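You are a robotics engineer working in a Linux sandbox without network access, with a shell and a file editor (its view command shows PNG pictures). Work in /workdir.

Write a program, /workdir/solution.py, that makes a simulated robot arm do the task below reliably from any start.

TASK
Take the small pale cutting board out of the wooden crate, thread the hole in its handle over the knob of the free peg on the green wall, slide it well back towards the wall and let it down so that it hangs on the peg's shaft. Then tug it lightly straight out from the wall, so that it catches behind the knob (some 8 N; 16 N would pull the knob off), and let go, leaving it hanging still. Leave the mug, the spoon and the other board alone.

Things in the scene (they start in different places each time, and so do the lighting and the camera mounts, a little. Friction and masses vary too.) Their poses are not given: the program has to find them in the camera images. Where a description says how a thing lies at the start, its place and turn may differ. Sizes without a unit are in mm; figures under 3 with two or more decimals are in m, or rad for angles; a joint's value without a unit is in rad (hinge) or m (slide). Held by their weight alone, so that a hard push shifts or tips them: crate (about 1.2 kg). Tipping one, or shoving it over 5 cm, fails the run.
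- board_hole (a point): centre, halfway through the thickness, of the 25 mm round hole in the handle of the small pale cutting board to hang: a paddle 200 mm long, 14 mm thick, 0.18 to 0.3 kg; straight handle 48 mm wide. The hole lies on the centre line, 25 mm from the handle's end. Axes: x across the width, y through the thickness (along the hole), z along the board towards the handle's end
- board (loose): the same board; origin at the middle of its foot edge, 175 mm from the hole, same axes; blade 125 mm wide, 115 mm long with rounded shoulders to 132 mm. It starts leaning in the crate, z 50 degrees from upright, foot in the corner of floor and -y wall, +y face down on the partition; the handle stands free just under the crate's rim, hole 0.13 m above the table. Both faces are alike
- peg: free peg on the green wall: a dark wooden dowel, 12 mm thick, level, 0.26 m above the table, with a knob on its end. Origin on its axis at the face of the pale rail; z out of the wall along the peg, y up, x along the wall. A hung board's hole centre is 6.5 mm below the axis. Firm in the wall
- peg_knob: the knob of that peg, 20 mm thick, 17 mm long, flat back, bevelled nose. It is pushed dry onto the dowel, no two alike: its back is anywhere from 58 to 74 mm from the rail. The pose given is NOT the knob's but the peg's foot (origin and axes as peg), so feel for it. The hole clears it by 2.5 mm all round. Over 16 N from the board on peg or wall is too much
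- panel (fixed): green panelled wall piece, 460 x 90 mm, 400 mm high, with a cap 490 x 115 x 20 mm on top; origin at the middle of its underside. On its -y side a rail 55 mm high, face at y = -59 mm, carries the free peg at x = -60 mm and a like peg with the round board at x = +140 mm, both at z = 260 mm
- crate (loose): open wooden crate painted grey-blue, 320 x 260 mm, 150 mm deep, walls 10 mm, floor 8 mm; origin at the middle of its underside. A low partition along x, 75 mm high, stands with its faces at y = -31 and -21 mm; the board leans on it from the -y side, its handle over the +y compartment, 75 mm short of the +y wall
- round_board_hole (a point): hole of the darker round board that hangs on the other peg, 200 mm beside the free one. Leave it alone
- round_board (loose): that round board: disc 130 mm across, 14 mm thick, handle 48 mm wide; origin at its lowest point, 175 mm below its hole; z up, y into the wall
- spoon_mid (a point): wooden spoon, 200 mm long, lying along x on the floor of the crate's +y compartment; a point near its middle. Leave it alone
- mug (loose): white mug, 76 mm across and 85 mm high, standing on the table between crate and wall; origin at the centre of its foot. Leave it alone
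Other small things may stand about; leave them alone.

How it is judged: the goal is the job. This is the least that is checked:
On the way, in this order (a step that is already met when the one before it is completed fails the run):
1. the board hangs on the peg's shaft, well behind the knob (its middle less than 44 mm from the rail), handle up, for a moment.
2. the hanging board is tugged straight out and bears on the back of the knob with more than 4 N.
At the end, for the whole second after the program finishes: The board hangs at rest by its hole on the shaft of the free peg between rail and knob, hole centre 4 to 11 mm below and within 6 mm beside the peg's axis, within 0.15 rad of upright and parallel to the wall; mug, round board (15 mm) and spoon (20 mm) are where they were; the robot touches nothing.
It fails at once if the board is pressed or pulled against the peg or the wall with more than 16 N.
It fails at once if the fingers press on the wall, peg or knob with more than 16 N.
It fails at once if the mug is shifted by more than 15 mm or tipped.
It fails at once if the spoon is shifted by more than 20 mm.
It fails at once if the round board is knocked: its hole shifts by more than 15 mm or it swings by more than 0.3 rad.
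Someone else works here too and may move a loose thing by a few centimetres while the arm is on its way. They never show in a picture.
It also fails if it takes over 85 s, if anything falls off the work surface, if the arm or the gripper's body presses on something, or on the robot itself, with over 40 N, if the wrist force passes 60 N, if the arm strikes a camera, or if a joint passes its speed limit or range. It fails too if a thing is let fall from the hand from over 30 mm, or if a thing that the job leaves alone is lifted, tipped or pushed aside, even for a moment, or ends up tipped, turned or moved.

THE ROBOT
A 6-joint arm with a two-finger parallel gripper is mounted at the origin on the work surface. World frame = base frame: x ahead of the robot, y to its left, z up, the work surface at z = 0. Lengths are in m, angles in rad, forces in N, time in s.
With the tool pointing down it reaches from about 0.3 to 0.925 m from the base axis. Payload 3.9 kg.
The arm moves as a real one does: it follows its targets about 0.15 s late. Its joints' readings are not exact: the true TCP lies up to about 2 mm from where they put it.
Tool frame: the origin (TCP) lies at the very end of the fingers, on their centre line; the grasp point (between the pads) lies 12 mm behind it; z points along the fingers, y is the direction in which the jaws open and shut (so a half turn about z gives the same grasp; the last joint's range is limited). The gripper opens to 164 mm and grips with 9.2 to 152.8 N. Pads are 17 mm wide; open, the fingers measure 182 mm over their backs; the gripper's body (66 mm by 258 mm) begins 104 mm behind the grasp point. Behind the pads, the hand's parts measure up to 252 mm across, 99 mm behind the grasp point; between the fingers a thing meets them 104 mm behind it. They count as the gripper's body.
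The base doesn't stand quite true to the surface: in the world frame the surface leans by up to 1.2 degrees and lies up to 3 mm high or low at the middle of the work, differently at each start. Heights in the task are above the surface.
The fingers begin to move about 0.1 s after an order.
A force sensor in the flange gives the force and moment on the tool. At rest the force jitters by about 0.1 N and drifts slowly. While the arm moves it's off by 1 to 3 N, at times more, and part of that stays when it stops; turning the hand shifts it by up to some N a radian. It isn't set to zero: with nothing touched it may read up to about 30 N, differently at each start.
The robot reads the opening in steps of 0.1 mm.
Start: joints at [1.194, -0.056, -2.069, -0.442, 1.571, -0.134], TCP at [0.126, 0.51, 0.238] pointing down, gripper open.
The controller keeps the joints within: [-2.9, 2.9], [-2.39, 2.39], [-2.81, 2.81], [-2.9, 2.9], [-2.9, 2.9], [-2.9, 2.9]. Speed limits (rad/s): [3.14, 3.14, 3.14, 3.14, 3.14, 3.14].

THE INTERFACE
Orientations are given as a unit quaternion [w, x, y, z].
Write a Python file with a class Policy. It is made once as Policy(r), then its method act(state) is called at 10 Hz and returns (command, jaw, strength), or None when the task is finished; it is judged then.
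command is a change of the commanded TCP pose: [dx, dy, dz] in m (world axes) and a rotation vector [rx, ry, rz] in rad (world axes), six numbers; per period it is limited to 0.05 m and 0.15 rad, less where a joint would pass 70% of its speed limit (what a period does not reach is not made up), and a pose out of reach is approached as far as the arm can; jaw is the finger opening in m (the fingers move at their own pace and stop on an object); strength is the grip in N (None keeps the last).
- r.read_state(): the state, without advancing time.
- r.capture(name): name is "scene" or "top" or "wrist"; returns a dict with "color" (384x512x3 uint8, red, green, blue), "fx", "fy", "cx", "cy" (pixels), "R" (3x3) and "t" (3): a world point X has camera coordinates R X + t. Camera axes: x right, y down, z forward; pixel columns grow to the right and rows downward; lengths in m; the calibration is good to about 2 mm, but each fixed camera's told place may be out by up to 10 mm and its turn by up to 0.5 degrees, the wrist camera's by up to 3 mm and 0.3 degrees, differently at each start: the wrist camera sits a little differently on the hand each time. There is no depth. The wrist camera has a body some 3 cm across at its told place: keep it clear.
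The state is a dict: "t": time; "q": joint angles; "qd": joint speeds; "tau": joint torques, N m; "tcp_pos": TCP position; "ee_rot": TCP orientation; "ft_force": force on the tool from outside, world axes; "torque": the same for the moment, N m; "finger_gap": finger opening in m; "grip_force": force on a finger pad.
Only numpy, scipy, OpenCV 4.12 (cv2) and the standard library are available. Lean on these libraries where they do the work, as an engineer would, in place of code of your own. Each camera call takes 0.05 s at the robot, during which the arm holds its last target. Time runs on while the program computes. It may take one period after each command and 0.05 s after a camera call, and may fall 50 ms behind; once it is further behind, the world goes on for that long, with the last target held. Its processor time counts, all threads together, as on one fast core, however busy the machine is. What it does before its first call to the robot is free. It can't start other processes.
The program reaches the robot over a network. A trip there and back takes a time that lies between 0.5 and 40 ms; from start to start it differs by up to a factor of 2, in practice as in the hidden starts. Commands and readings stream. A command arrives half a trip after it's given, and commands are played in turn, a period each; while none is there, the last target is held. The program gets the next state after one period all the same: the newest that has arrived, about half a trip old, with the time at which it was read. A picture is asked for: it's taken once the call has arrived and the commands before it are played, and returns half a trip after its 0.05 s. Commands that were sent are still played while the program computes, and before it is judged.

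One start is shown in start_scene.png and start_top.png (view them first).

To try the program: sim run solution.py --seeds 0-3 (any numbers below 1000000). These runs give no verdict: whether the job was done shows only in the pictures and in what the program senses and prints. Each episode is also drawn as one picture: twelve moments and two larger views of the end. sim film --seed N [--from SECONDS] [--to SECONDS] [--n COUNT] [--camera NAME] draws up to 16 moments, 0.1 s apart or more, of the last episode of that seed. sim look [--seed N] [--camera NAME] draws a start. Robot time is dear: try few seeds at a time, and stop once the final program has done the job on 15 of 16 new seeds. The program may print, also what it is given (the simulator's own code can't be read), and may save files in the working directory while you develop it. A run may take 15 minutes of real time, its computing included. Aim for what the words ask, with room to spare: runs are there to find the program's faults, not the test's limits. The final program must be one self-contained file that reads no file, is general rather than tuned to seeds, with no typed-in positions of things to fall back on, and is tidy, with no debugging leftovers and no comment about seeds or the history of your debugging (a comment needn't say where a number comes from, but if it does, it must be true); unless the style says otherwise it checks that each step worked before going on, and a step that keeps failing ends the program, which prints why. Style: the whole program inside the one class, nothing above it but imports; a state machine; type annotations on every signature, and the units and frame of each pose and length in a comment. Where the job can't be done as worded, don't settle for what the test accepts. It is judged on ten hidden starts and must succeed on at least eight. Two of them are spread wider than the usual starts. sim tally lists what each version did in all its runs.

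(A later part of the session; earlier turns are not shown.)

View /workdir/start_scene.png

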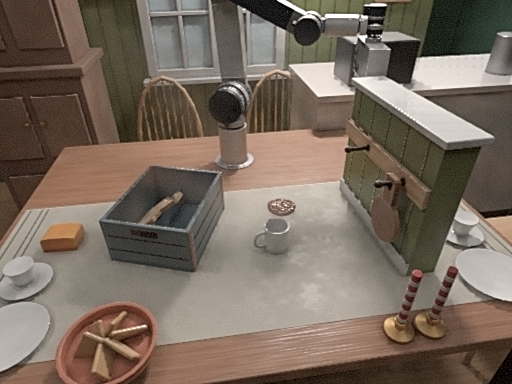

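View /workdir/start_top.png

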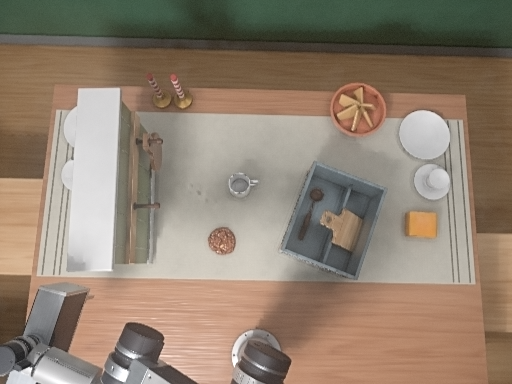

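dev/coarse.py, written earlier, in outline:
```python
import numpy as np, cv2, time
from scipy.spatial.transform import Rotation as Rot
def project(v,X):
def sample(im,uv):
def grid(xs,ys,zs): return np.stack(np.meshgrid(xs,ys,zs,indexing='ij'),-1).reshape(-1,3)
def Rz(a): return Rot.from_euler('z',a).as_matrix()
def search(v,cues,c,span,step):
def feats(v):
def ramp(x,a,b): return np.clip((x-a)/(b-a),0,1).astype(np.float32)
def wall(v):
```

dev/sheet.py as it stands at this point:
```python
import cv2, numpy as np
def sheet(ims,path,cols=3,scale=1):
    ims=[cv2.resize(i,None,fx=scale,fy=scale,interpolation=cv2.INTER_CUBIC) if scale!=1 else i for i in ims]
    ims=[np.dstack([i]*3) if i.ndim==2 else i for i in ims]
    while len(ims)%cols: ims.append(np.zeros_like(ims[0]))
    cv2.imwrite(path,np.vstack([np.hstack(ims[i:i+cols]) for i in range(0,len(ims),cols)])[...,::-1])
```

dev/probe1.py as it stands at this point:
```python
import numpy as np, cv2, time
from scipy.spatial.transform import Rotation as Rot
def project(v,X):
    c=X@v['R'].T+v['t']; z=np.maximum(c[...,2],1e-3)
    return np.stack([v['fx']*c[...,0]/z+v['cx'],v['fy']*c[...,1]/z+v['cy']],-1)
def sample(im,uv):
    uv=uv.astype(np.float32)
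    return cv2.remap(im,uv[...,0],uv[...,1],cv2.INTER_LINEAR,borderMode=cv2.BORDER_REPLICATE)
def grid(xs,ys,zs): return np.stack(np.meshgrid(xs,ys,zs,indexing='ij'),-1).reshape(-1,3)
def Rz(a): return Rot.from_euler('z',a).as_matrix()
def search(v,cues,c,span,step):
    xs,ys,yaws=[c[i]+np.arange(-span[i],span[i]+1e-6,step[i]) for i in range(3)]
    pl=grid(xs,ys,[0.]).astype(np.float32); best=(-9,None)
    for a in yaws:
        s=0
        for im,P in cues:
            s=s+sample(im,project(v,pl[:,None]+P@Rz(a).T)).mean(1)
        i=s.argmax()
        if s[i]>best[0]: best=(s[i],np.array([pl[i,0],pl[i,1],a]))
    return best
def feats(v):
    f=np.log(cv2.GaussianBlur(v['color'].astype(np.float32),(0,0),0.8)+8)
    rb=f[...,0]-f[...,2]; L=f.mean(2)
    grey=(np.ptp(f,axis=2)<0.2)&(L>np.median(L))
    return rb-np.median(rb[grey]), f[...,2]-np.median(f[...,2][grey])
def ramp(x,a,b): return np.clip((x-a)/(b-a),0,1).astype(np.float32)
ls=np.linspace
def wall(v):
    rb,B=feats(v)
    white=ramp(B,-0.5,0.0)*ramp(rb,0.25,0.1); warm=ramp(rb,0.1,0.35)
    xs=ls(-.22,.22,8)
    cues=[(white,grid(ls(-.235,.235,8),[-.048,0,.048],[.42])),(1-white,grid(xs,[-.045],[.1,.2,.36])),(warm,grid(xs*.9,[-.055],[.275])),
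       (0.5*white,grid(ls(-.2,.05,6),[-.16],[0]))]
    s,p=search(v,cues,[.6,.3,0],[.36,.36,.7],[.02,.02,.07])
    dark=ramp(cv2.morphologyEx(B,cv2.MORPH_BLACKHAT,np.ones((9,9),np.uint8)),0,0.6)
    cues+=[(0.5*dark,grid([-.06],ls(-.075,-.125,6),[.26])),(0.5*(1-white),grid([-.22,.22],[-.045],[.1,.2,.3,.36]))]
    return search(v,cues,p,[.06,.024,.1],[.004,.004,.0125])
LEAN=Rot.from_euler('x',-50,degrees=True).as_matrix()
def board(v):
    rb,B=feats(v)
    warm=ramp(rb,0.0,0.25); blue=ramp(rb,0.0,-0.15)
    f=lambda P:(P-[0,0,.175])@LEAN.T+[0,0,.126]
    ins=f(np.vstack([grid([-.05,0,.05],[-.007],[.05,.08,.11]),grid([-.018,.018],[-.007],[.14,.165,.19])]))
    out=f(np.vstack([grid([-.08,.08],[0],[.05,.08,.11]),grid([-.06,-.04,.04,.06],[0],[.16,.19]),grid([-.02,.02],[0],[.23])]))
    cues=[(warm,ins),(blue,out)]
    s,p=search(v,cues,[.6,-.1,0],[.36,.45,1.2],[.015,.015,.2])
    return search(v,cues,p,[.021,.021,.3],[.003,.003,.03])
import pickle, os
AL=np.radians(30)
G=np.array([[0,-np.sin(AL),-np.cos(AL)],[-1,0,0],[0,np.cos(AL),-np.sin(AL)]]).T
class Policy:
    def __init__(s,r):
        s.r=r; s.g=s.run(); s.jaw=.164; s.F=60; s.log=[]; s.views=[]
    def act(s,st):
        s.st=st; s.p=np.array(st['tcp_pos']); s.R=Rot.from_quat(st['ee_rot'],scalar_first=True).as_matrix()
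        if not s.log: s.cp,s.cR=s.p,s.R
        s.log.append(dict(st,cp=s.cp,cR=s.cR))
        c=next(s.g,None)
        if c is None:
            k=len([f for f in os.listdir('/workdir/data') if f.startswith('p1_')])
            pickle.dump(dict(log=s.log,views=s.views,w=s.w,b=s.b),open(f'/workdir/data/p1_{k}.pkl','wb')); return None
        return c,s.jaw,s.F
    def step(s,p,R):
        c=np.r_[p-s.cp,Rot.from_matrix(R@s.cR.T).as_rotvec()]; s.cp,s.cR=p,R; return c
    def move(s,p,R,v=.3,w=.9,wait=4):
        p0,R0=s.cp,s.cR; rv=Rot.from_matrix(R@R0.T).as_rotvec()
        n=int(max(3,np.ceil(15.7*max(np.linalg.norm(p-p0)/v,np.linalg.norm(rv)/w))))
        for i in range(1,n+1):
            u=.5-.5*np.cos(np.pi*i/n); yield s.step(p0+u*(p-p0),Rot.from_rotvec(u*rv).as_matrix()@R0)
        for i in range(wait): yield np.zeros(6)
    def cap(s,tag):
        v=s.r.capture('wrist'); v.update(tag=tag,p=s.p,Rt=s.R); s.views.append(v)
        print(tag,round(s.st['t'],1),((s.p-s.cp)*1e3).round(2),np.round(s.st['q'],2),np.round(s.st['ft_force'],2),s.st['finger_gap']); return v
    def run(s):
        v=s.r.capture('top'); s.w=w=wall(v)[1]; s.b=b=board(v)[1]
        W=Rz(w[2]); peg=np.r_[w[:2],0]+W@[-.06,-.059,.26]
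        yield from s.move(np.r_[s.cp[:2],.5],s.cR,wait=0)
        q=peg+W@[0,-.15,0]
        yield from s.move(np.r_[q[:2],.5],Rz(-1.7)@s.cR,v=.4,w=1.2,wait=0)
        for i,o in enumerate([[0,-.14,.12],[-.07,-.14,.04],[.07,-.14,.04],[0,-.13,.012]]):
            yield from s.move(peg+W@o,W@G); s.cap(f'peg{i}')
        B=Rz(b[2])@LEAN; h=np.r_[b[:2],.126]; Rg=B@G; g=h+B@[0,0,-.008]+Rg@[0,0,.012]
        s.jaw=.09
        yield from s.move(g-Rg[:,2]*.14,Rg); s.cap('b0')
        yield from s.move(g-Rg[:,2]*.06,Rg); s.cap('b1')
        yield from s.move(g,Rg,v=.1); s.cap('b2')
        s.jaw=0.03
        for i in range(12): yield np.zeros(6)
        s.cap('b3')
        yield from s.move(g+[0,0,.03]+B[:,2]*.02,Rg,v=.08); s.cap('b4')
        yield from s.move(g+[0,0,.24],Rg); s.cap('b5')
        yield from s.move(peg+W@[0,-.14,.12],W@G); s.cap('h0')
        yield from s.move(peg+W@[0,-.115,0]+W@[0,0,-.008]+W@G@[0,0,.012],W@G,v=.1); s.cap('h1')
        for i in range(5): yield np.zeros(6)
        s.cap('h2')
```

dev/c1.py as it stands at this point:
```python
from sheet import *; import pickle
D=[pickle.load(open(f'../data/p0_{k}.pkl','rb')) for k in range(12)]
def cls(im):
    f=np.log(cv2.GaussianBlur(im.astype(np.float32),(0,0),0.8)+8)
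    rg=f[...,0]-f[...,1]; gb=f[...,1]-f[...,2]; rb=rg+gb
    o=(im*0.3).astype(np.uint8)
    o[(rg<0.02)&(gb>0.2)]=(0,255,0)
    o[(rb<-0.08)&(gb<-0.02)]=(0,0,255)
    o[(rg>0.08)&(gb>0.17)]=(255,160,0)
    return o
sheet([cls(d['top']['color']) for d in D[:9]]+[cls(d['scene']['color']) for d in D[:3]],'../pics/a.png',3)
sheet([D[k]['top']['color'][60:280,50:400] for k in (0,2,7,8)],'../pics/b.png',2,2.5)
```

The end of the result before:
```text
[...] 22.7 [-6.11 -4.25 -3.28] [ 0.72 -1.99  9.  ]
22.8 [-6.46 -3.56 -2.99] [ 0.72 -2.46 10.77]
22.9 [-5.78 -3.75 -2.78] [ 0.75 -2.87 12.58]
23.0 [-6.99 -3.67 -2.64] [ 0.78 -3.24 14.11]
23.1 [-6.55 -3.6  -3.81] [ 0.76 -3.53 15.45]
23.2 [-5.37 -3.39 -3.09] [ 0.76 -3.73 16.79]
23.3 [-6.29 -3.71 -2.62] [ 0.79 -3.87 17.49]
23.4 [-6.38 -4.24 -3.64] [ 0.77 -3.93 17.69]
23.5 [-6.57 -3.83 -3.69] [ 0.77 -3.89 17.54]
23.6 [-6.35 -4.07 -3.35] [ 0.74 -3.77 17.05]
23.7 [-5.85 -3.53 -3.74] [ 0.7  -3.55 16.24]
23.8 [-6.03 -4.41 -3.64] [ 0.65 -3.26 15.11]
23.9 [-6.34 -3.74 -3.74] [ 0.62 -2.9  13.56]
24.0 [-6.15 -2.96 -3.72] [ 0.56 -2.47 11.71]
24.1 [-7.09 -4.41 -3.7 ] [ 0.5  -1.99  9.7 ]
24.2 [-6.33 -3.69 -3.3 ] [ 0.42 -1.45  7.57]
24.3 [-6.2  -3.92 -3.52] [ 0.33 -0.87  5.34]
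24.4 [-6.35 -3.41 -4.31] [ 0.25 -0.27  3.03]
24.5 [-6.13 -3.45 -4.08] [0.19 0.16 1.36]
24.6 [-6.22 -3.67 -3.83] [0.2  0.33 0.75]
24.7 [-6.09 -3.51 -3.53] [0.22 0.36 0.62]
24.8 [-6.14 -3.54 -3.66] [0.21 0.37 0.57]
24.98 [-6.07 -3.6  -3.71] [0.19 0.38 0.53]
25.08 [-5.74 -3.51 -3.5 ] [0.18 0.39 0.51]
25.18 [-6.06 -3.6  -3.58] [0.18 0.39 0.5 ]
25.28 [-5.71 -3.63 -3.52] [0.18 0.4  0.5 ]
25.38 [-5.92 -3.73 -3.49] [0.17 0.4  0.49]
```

```bash
cd /workdir/dev; cat > kin2.py <<'E'
import numpy as np
from coarse import Rz
def Gm(AL): return np.array([[0,-np.sin(AL),-np.cos(AL)],[-1,0,0],[0,np.cos(AL),-np.sin(AL)]]).T
def ik(p,R):
    z=R[:,2]; w=p-.3053*z; r=np.hypot(w[0],w[1]); q1=np.arctan2(w[1],w[0])-np.arcsin(.0702/r)
    zl=Rz(-q1)@z; wl=Rz(-q1)@w; q5=np.arccos(-zl[1]); b=np.arctan2(-zl[2],zl[0])
    e=np.array([wl[0]-.2226*np.sin(b),wl[2]-.2735-.2226*np.cos(b)]); d=np.hypot(*e)
    q3=-np.arccos(np.clip((d*d-.423**2-.3556**2)/(2*.423*.3556),-1,1))
    q2=np.arctan2(e[0],e[1])-np.arctan2(.3556*np.sin(-q3),.423+.3556*np.cos(q3))
    return np.array([q1,q2,q3,b-q2+q3,q5,e[0],e[1]+.2735])
if __name__=='__main__':
  np.set_printoptions(precision=2,suppress=True,linewidth=170)
  for px,py,yaw in [(.33,.29,-.17),(.33,.39,-.22),(.28,.42,-.33),(.28,.25,-.33),(.28,.42,.33),(.45,.39,-.22),(.57,.39,-.22),(.65,.25,.33)]:
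    for al in (30,45,50,55,60):
      f=lambda o:ik(np.array([px,py,.26])+Rz(yaw)@o,Rz(yaw)@Gm(np.radians(al)))
      print(px,py,yaw,al,f([0,-.02,-.02]),f([0,-.12,0]),f([-.07,-.14,.05]))
E
python3 kin2.py
```

```text
0.33 0.29 -0.17 30 [-0.22 -0.57 -2.8  -0.58  2.62  0.05  0.41] [-0.58 -0.67 -2.43  0.41  2.49  0.09  0.54] [-0.8  -0.8  -2.22  0.94  2.35  0.05  0.62]
0.33 0.29 -0.17 45 [-0.04 -0.56 -2.74 -0.73  2.35  0.07  0.43] [-0.41 -0.8  -2.49  0.11  2.33  0.05  0.53] [-0.59 -0.99 -2.27  0.67  2.27 -0.01  0.61]
0.33 0.29 -0.17 50 [ 0.02 -0.55 -2.7  -0.74  2.25  0.08  0.44] [-0.33 -0.81 -2.5   0.02  2.26  0.05  0.52] [-0.49 -1.02 -2.29  0.56  2.23 -0.02  0.6 ]
0.33 0.29 -0.17 55 [ 0.09 -0.54 -2.66 -0.73  2.16  0.09  0.45] [-0.26 -0.8  -2.5  -0.06  2.18  0.05  0.52] [-0.39 -1.04 -2.31  0.45  2.17 -0.02  0.59]
0.33 0.29 -0.17 60 [ 0.16 -0.52 -2.61 -0.7   2.06  0.1   0.46] [-0.17 -0.79 -2.49 -0.13  2.09  0.05  0.52] [-0.27 -1.04 -2.33  0.34  2.09 -0.02  0.59]
0.33 0.39 -0.22 30 [ 0.15  0.88 -2.97 -2.85  2.51  0.09  0.27] [-0.23 -0.83 -2.81 -0.4   2.62  0.01  0.42] [-0.35 -1.23 -2.52  0.51  2.6  -0.06  0.51]
0.33 0.39 -0.22 45 [ 0.3   0.02 -2.82 -1.73  2.23  0.11  0.36] [-0.03 -0.74 -2.75 -0.62  2.34  0.04  0.43] [-0.07 -1.18 -2.59  0.01  2.34 -0.04  0.49]
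0.33 0.39 -0.22 50 [ 0.35 -0.11 -2.75 -1.5   2.14  0.12  0.38] [ 0.04 -0.72 -2.71 -0.64  2.24  0.05  0.45] [ 0.04 -1.12 -2.58 -0.1   2.24 -0.03  0.5 ]
0.33 0.39 -0.22 55 [ 0.4  -0.18 -2.68 -1.31  2.05  0.14  0.41] [ 0.12 -0.68 -2.66 -0.64  2.14  0.06  0.46] [ 0.14 -1.05 -2.56 -0.18  2.14 -0.01  0.51]
0.33 0.39 -0.22 60 [ 0.46 -0.23 -2.61 -1.15  1.97  0.15  0.43] [ 0.19 -0.65 -2.61 -0.62  2.05  0.07  0.47] [ 0.24 -0.98 -2.52 -0.22  2.04  0.    0.52]
0.28 0.42 -0.33 30 [ 0.38  1.39 -2.97 -3.63  2.29  0.08  0.23] [-0.09 -1.29 -3.04 -0.57  2.57 -0.06  0.33] [-0.13 -1.84 -2.71  0.37  2.58 -0.14  0.39]
0.28 0.42 -0.33 45 [ 0.52  0.31 -2.92 -2.31  2.06  0.1   0.32] [ 0.18 -0.91 -2.93 -0.91  2.24 -0.01  0.38] [ 0.32 -1.38 -2.79 -0.38  2.17 -0.06  0.41]
0.28 0.42 -0.33 50 [ 0.56  0.04 -2.85 -1.89  1.99  0.11  0.35] [ 0.26 -0.86 -2.87 -0.87  2.13  0.    0.4 ] [ 0.43 -1.25 -2.75 -0.45  2.06 -0.05  0.43]
0.28 0.42 -0.33 55 [ 0.61 -0.12 -2.77 -1.59  1.92  0.12  0.38] [ 0.34 -0.82 -2.8  -0.82  2.04  0.02  0.42] [ 0.52 -1.14 -2.69 -0.47  1.96 -0.03  0.46]
0.28 0.42 -0.33 60 [ 0.65 -0.21 -2.68 -1.35  1.85  0.13  0.41] [ 0.42 -0.78 -2.73 -0.76  1.95  0.03  0.44] [ 0.6  -1.05 -2.63 -0.45  1.88 -0.01  0.48]
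0.28 0.25 -0.33 30 [-0.48 -1.2  -2.71  0.32  2.6  -0.04  0.45] [-1.   -0.88 -2.36  0.92  2.31  0.03  0.58] [-1.46 -0.92 -2.14  1.35  1.95 -0.    0.65]
0.28 0.25 -0.33 45 [-0.22 -1.13 -2.76 -0.17  2.35 -0.03  0.43] [-0.77 -1.1  -2.39  0.68  2.27 -0.03  0.56] [-1.22 -1.1  -2.08  1.25  2.03 -0.08  0.66]
0.28 0.25 -0.33 50 [-0.12 -1.06 -2.76 -0.3   2.25 -0.02  0.44] [-0.66 -1.14 -2.42  0.56  2.22 -0.04  0.55] [-1.07 -1.16 -2.09  1.16  2.07 -0.1   0.65]
0.28 0.25 -0.33 55 [-0.02 -0.98 -2.74 -0.39  2.15 -0.    0.44] [-0.54 -1.16 -2.44  0.43  2.17 -0.05  0.54] [-0.88 -1.22 -2.13  1.02  2.08 -0.12  0.64]
0.28 0.25 -0.33 60 [ 0.07 -0.91 -2.7  -0.44  2.05  0.01  0.46] [-0.42 -1.16 -2.47  0.31  2.09 -0.04  0.54] [-0.67 -1.27 -2.18  0.85  2.06 -0.12  0.62]
0.28 0.42 0.33 30 [ 0.21 -0.17 -2.53 -0.58  2.61  0.18  0.44] [-0.03 -0.26 -2.27  0.11  2.51  0.21  0.53] [-0.16 -0.46 -2.17  0.55  2.44  0.17  0.6 ]
0.28 0.42 0.33 45 [ 0.33 -0.22 -2.5  -0.71  2.36  0.18  0.46] [ 0.08 -0.35 -2.33 -0.17  2.33  0.18  0.53] [-0.03 -0.6  -2.23  0.27  2.29  0.12  0.6 ]
0.28 0.42 0.33 50 [ 0.38 -0.23 -2.47 -0.71  2.27  0.18  0.46] [ 0.13 -0.37 -2.34 -0.23  2.25  0.18  0.53] [ 0.03 -0.62 -2.25  0.19  2.23  0.11  0.6 ]
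0.28 0.42 0.33 55 [ 0.43 -0.23 -2.44 -0.7   2.18  0.19  0.47] [ 0.18 -0.38 -2.33 -0.28  2.17  0.17  0.53] [ 0.09 -0.64 -2.26  0.12  2.16  0.1   0.6 ]
0.28 0.42 0.33 60 [ 0.49 -0.24 -2.4  -0.69  2.09  0.2   0.48] [ 0.24 -0.38 -2.33 -0.32  2.09  0.17  0.54] [ 0.16 -0.64 -2.26  0.05  2.09  0.1   0.6 ]
0.45 0.39 -0.22 30 [ 0.11  0.52 -2.64 -2.1   2.53  0.2   0.28] [-0.15 -0.09 -2.71 -1.16  2.61  0.14  0.39] [-0.21 -0.66 -2.67 -0.46  2.62  0.06  0.46]
0.45 0.39 -0.22 45 [ 0.22  0.16 -2.54 -1.53  2.27  0.22  0.37] [-0.02 -0.22 -2.58 -0.99  2.34  0.16  0.43] [-0.04 -0.63 -2.57 -0.55  2.34  0.08  0.49]
0.45 0.39 -0.22 50 [ 0.26  0.09 -2.49 -1.38  2.18  0.23  0.39] [ 0.03 -0.24 -2.54 -0.93  2.24  0.17  0.45] [ 0.02 -0.61 -2.53 -0.54  2.24  0.09  0.5 ]
0.45 0.39 -0.22 55 [ 0.3   0.04 -2.43 -1.24  2.09  0.24  0.42] [ 0.08 -0.25 -2.48 -0.87  2.15  0.17  0.46] [ 0.09 -0.59 -2.48 -0.53  2.15  0.1   0.51]
0.45 0.39 -0.22 60 [ 0.34  0.01 -2.37 -1.11  2.01  0.25  0.44] [ 0.14 -0.26 -2.43 -0.8   2.06  0.19  0.48] [ 0.15 -0.56 -2.43 -0.5   2.06  0.11  0.53]
0.57 0.39 -0.22 30 [ 0.08  0.55 -2.32 -1.78  2.54  0.32  0.29] [-0.11  0.22 -2.42 -1.26  2.61  0.26  0.37] [-0.14 -0.14 -2.52 -0.94  2.61  0.19  0.43]
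0.57 0.39 -0.22 45 [ 0.17  0.32 -2.24 -1.35  2.28  0.33  0.38] [-0.02  0.09 -2.31 -1.03  2.34  0.28  0.43] [-0.03 -0.21 -2.39 -0.79  2.34  0.2   0.48]
0.57 0.39 -0.22 50 [ 0.2   0.28 -2.19 -1.23  2.2   0.34  0.4 ] [ 0.02  0.06 -2.27 -0.96  2.24  0.28  0.45] [ 0.02 -0.22 -2.34 -0.74  2.25  0.21  0.5 ]
0.57 0.39 -0.22 55 [ 0.24  0.25 -2.14 -1.12  2.11  0.35  0.42] [ 0.06  0.05 -2.22 -0.89  2.15  0.29  0.47] [ 0.06 -0.22 -2.29 -0.69  2.15  0.22  0.52]
0.57 0.39 -0.22 60 [ 0.27  0.23 -2.08 -1.01  2.03  0.36  0.45] [ 0.1   0.04 -2.17 -0.82  2.06  0.3   0.48] [ 0.11 -0.22 -2.23 -0.63  2.06  0.23  0.53]
0.65 0.25 0.33 30 [-0.12  0.55 -1.32  0.34  2.46  0.56  0.53] [-0.24  0.67 -1.01  0.63  2.39  0.62  0.56] [-0.31  0.54 -1.07  0.76  2.34  0.57  0.62]
0.65 0.25 0.33 45 [-0.06  0.44 -1.48  0.02  2.28  0.52  0.53] [-0.18  0.52 -1.24  0.26  2.24  0.56  0.57] [-0.25  0.38 -1.29  0.41  2.2   0.51  0.63]
0.65 0.25 0.33 50 [-0.03  0.42 -1.51 -0.06  2.22  0.5   0.54] [-0.16  0.48 -1.3   0.17  2.17  0.54  0.58] [-0.23  0.33 -1.35  0.31  2.15  0.49  0.63]
0.65 0.25 0.33 55 [-0.01  0.39 -1.53 -0.13  2.14  0.5   0.54] [-0.13  0.45 -1.34  0.08  2.11  0.53  0.58] [-0.2   0.3  -1.4   0.22  2.09  0.48  0.63]
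0.65 0.25 0.33 60 [ 0.02  0.38 -1.55 -0.18  2.07  0.49  0.54] [-0.11  0.42 -1.38  0.01  2.04  0.52  0.58] [-0.18  0.26 -1.44  0.14  2.02  0.46  0.63]
```

```bash
cd /workdir/dev; python3 - <<'E'
s=open('probe1.py').read()
s=s.replace('np.radians(30)','np.radians(55)').replace("'p1_'","'p2_'").replace("p1_{k}","p2_{k}")
s=s.replace("[[0,-.14,.12],[-.07,-.14,.04],[.07,-.14,.04],[0,-.13,.012]]","[[0,-.09,.10],[-.08,-.08,.06],[.08,-.08,.06]]")
s=s.replace("        B=Rz(b[2])@LEAN;","        yield from s.move(peg+W@[0,-.05,.06],W@Rot.from_euler('x',-.35).as_matrix()@G); s.cap('side')\n        yield from s.move(peg+W@[0,-.15,.08],W@G,wait=0)\n        B=Rz(b[2])@LEAN;")
s=s.replace("peg+W@[0,-.14,.12],W@G); s.cap('h0')","peg+W@[0,-.125,.09],W@G); s.cap('h0')").replace("s.F=60","s.F=100")
s=s.replace("        for i in range(5): yield np.zeros(6)\n        s.cap('h2')\n","").replace("[0,-.115,0]","[0,-.125,0.01]")
open('probe2.py','w').write(s)
E
cd ..; sim run dev/probe2.py --seeds 2-4; cd dev; python3 -c "
from sheet import *; import pickle
D=[pickle.load(open(f'../data/p2_{k}.pkl','rb')) for k in range(3)]
sheet([d['views'][i]['color'][:270] for i in (0,1,3,4,5,8,10,11) for d in D],'../pics/a.png',3)"
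```

View /workdir/pics/a.png

```text
seed 2: ran (26.07 s, 0.12 s of it while the program computed)
  peaks (forces smoothed over 0.04 s; joint_speed as a share of its limit): {'wrist_N': 4.1, 'joint_speed': 0.48}
  printed:
    peg0 6.9 [0.08 0.15 0.21] [-0.14 -0.78 -2.26  0.07  2.18  1.61] [-3.77 -1.2  -8.49] 0.16404
    peg1 7.9 [0.48 0.09 0.46] [-0.08 -1.05 -2.42  0.13  2.18  1.69] [-3.94 -1.07 -8.82] 0.16404
    peg2 9.2 [-0.41  0.27 -0.14] [-0.12 -0.52 -2.31 -0.26  2.18  1.64] [-4.1  -1.43 -8.88] 0.16404
    side 10.4 [ 0.33 -0.01  0.3 ] [ 0.29 -0.58 -2.26 -0.23  1.8   2.05] [-3.42 -1.12 -8.62] 0.16404
    b0 13.4 [0.18 0.16 0.45] [-0.27 -0.21 -2.26 -0.55  1.32  1.29] [-4.48 -0.79 -8.5 ] 0.09
    b1 14.4 [0.25 0.27 0.59] [-0.32 -0.04 -2.4  -0.87  1.32  1.24] [-3.67 -0.47 -8.64] 0.09
    b2 15.9 [0.13 0.15 0.3 ] [-0.35  0.14 -2.48 -1.14  1.32  1.21] [-4.09 -0.35 -8.62] 0.09
    b3 17.2 [0.04 0.16 0.16] [-0.35  0.14 -2.48 -1.14  1.32  1.21] [-3.56 -0.75 -8.74] 0.04728
    b4 18.6 [-0.03  0.19 -0.03] [-0.32 -0.   -2.43 -0.94  1.32  1.24] [ -4.18   0.02 -11.28] 0.04728
    b5 20.1 [-0.06  0.28 -0.21] [-0.35 -0.28 -2.01 -0.25  1.32  1.21] [ -3.86  -0.33 -12.15] 0.04728
    h0 22.6 [ 0.12 -0.02  0.23] [-0.27 -0.8  -2.24  0.2   2.18  1.46] [ -4.1   -2.29 -11.29] 0.04728
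    h1 24.7 [0.11 0.15 0.26] [-0.24 -0.79 -2.53 -0.11  2.18  1.49] [ -3.87  -1.35 -10.5 ] 0.04728
seed 3: ran (25.31 s, 0.12 s of it while the program computed)
  peaks (forces smoothed over 0.04 s; joint_speed as a share of its limit): {'wrist_N': 4.66, 'joint_speed': 0.31}
  printed:
    peg0 6.6 [0.21 0.4  0.55] [-0.05 -0.26 -1.99 -0.1   2.18  1.46] [ 1.16 -2.25 -0.02] 0.16404
    peg1 7.6 [0.58 0.16 0.67] [-0.04 -0.45 -2.22 -0.14  2.18  1.47] [ 1.14 -2.67 -1.16] 0.16404
    peg2 8.9 [-0.14  0.41  0.5 ] [-0.02 -0.03 -1.93 -0.29  2.18  1.5 ] [ 0.45 -2.04 -0.71] 0.16404
    side 10.1 [0.55 0.4  0.6 ] [ 0.23 -0.18 -1.99 -0.3   1.83  1.77] [ 0.97 -2.46  0.22] 0.16404
    b0 12.9 [0.28 0.43 0.78] [-0.17 -0.13 -2.17 -0.49  1.31  1.46] [ 0.63 -2.12  0.61] 0.09
    b1 13.9 [0.35 0.55 0.91] [-0.21  0.   -2.32 -0.79  1.31  1.42] [ 0.35 -2.35  0.92] 0.09
    b2 15.4 [0.24 0.4  0.62] [-0.24  0.16 -2.4  -1.04  1.31  1.38] [ 1.   -2.71  1.06] 0.09
    b3 16.7 [0.3  0.53 0.52] [-0.24  0.16 -2.4  -1.04  1.31  1.38] [ 1.65 -2.48  2.29] 0.04596
    b4 18.1 [0.05 0.43 0.28] [-0.21  0.04 -2.34 -0.85  1.31  1.42] [ 1.07 -2.29 -2.78] 0.04596
    b5 19.6 [0.02 0.51 0.1 ] [-0.24 -0.21 -1.93 -0.2   1.31  1.38] [ 0.98 -2.86 -2.65] 0.04596
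    h0 21.8 [0.23 0.1  0.71] [-0.13 -0.26 -1.99 -0.05  2.17  1.37] [ 1.34 -2.64 -3.09] 0.04596
    h1 23.9 [0.21 0.4  0.6 ] [-0.11 -0.17 -2.22 -0.38  2.17  1.39] [ 1.1  -1.87 -3.22] 0.04596
seed 4: ran (25.94 s, 0.12 s of it while the program computed)
  peaks (forces smoothed over 0.04 s; joint_speed as a share of its limit): {'wrist_N': 4.6, 'joint_speed': 0.31}
  printed:
    peg0 7.0 [0.11 0.14 0.2 ] [-0.05 -0.32 -2.13 -0.34  2.17  1.74] [-0.28  1.78 -0.44] 0.16404
    peg1 8.0 [0.43 0.02 0.42] [ 0.01 -0.49 -2.36 -0.44  2.17  1.81] [-0.23  2.92 -1.23] 0.16404
    peg2 9.4 [-0.23  0.29  0.19] [-0.05 -0.07 -2.07 -0.52  2.17  1.73] [-1.29  2.36 -0.33] 0.16404
    side 10.5 [ 0.31 -0.1  -0.02] [ 0.23 -0.17 -2.02 -0.39  1.81  2.  ] [-1.22  3.01 -0.89] 0.16404
    b0 13.5 [0.16 0.17 0.38] [-0.05 -0.21 -2.27 -0.59  1.33  1.2 ] [-2.01  6.24 -2.56] 0.09
    b1 14.5 [0.21 0.31 0.57] [-0.1  -0.03 -2.41 -0.91  1.33  1.15] [-2.17  6.18 -2.79] 0.09
    b2 16.0 [0.14 0.16 0.31] [-0.13  0.15 -2.49 -1.19  1.33  1.12] [-2.54  5.86 -2.14] 0.09
    b3 17.2 [0.17 0.36 0.19] [-0.13  0.15 -2.49 -1.19  1.33  1.12] [-1.33  6.15  0.25] 0.04764
    b4 18.6 [-0.07  0.18 -0.06] [-0.1   0.01 -2.44 -0.98  1.33  1.15] [-2.    5.17 -6.35] 0.04764
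    b5 20.2 [-0.09  0.25 -0.23] [-0.13 -0.28 -2.02 -0.29  1.33  1.12] [-2.36  5.84 -6.38] 0.04764
    h0 22.5 [ 0.17 -0.09  0.29] [-0.13 -0.35 -2.14 -0.26  2.18  1.64] [-0.95  2.73 -3.45] 0.04764
    h1 24.6 [0.12 0.18 0.31] [-0.11 -0.22 -2.37 -0.63  2.18  1.66] [-1.23  2.72 -3.4 ] 0.04764
seed 2 drawn, picture: /workdir/pics/film_16_2.png
seed 3 drawn, picture: /workdir/pics/film_16_3.png
seed 4 drawn, picture: /workdir/pics/film_16_4.png
3 run
```

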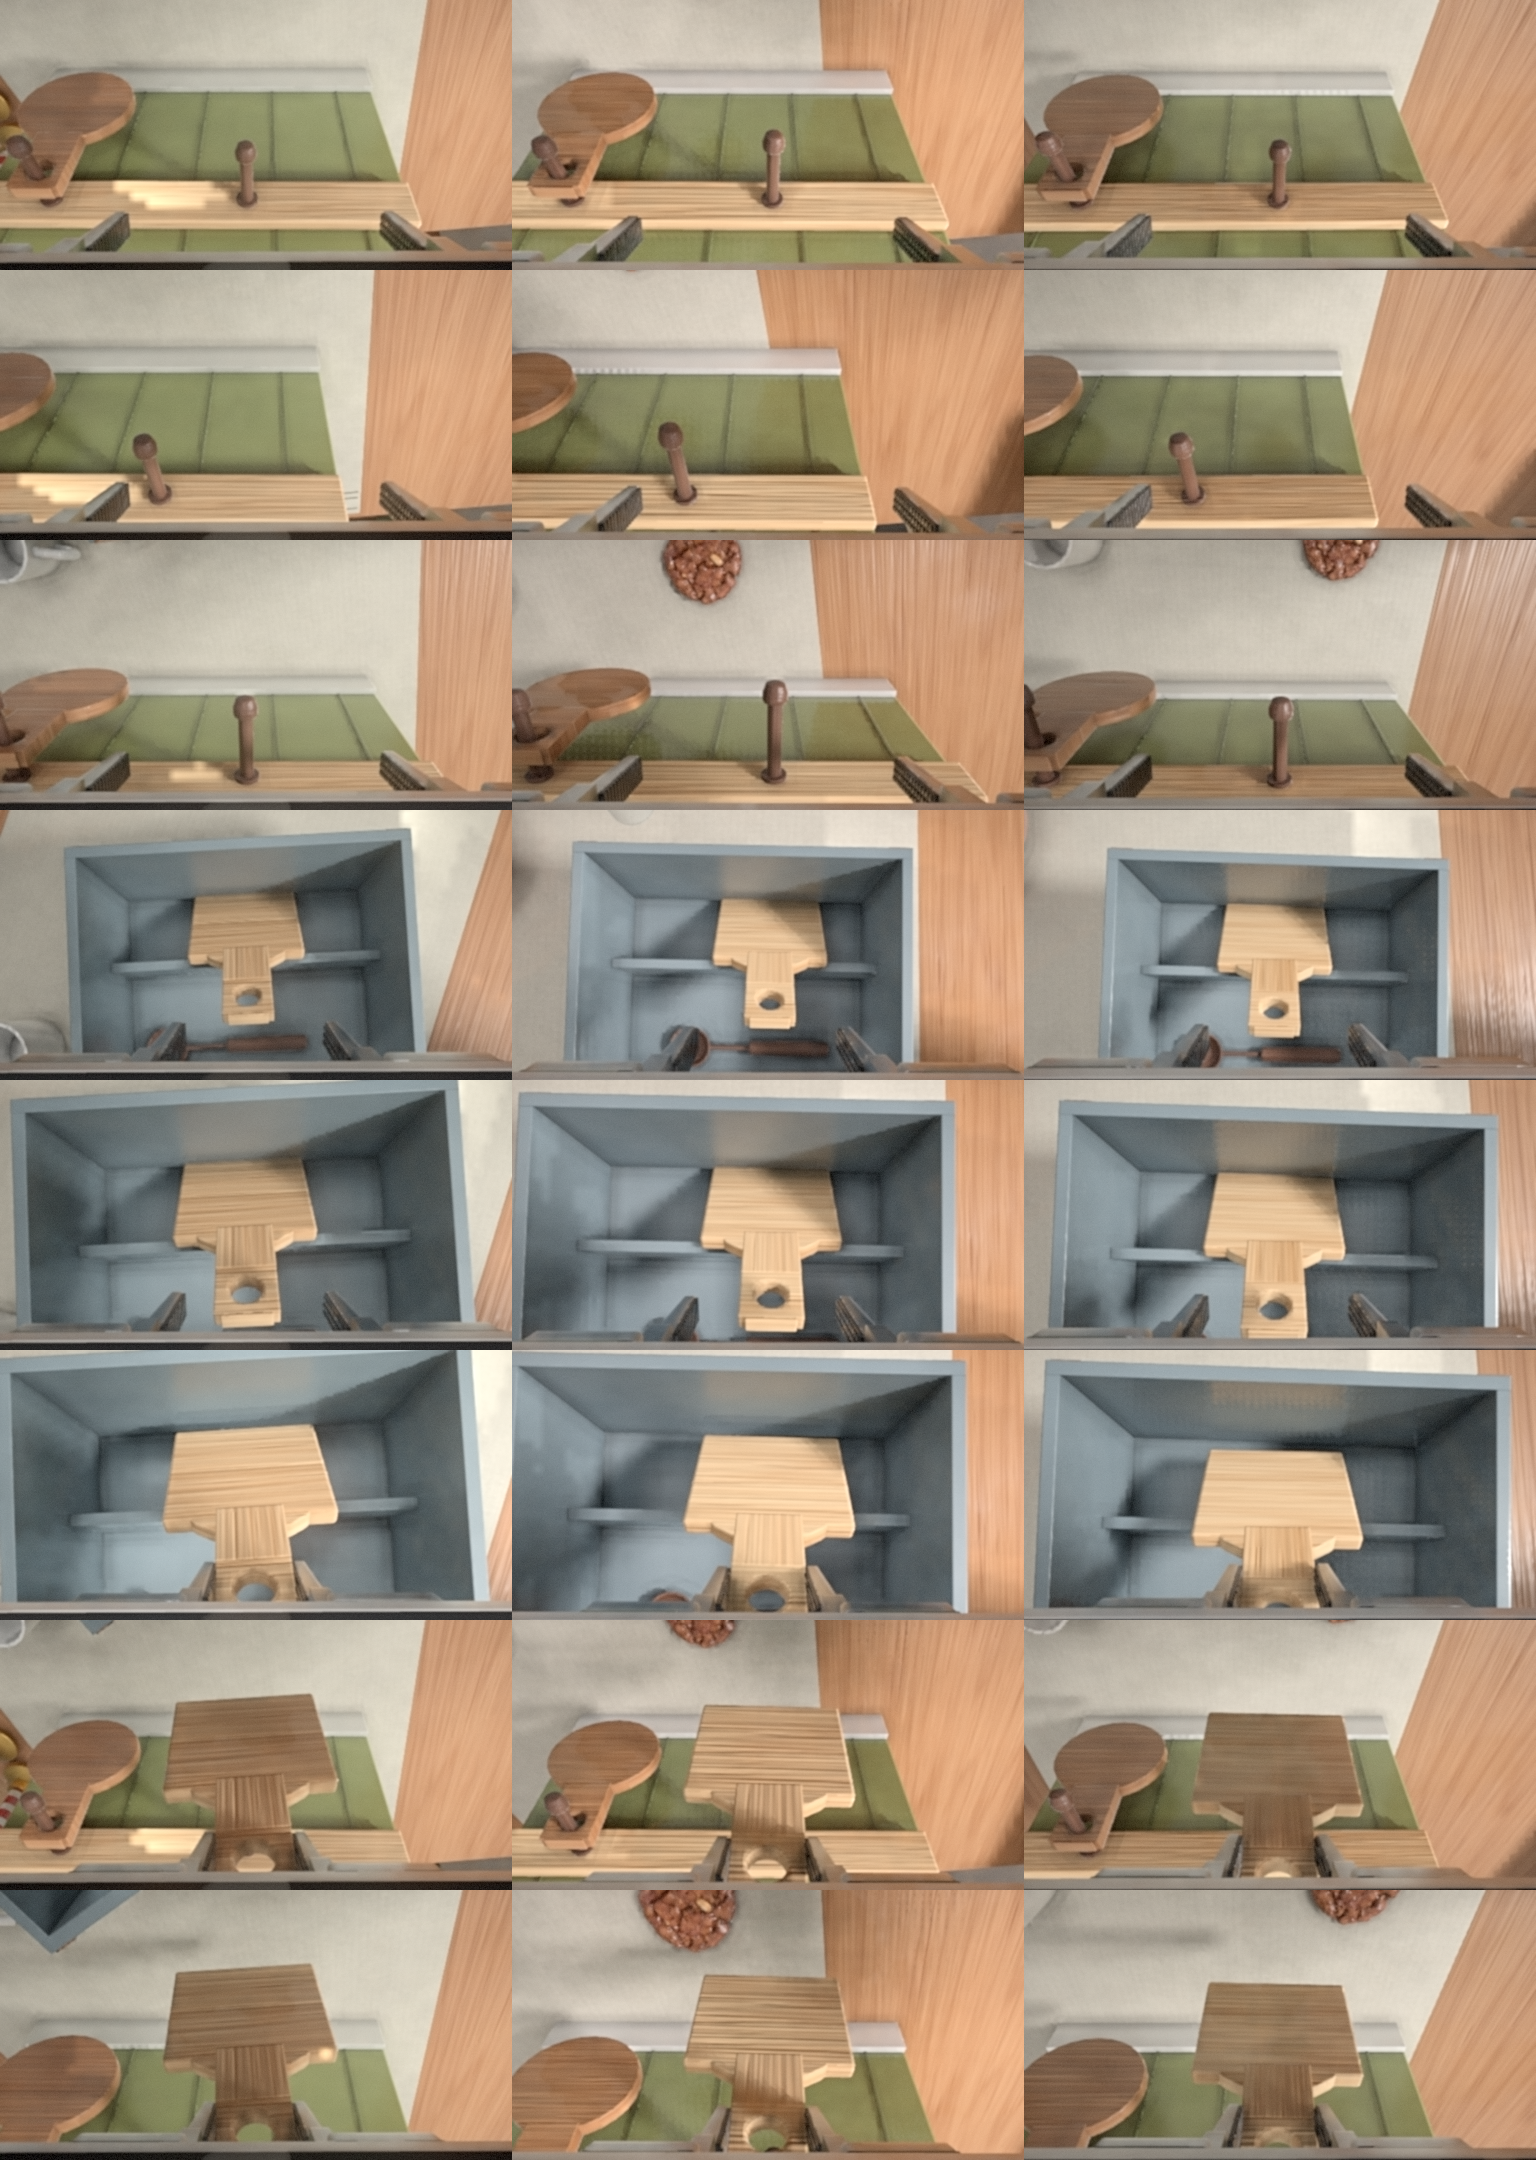

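```bash
cd /workdir/dev; python3 -c "
from sheet import *; import pickle
D=[pickle.load(open(f'../data/p2_{k}.pkl','rb')) for k in range(3)]
sheet([d['views'][3]['color'][130:250,x-30:x+30] for d,x in zip(D,(246,262,257))],'../pics/a.png',3,8)
sheet([D[k]['views'][i]['color'][70:260,160:350] for k,i in ((0,5),(1,5),(0,8),(1,11))],'../pics/b.png',2,4.5)
"
```

View /workdir/pics/a.png

View /workdir/pics/b.png

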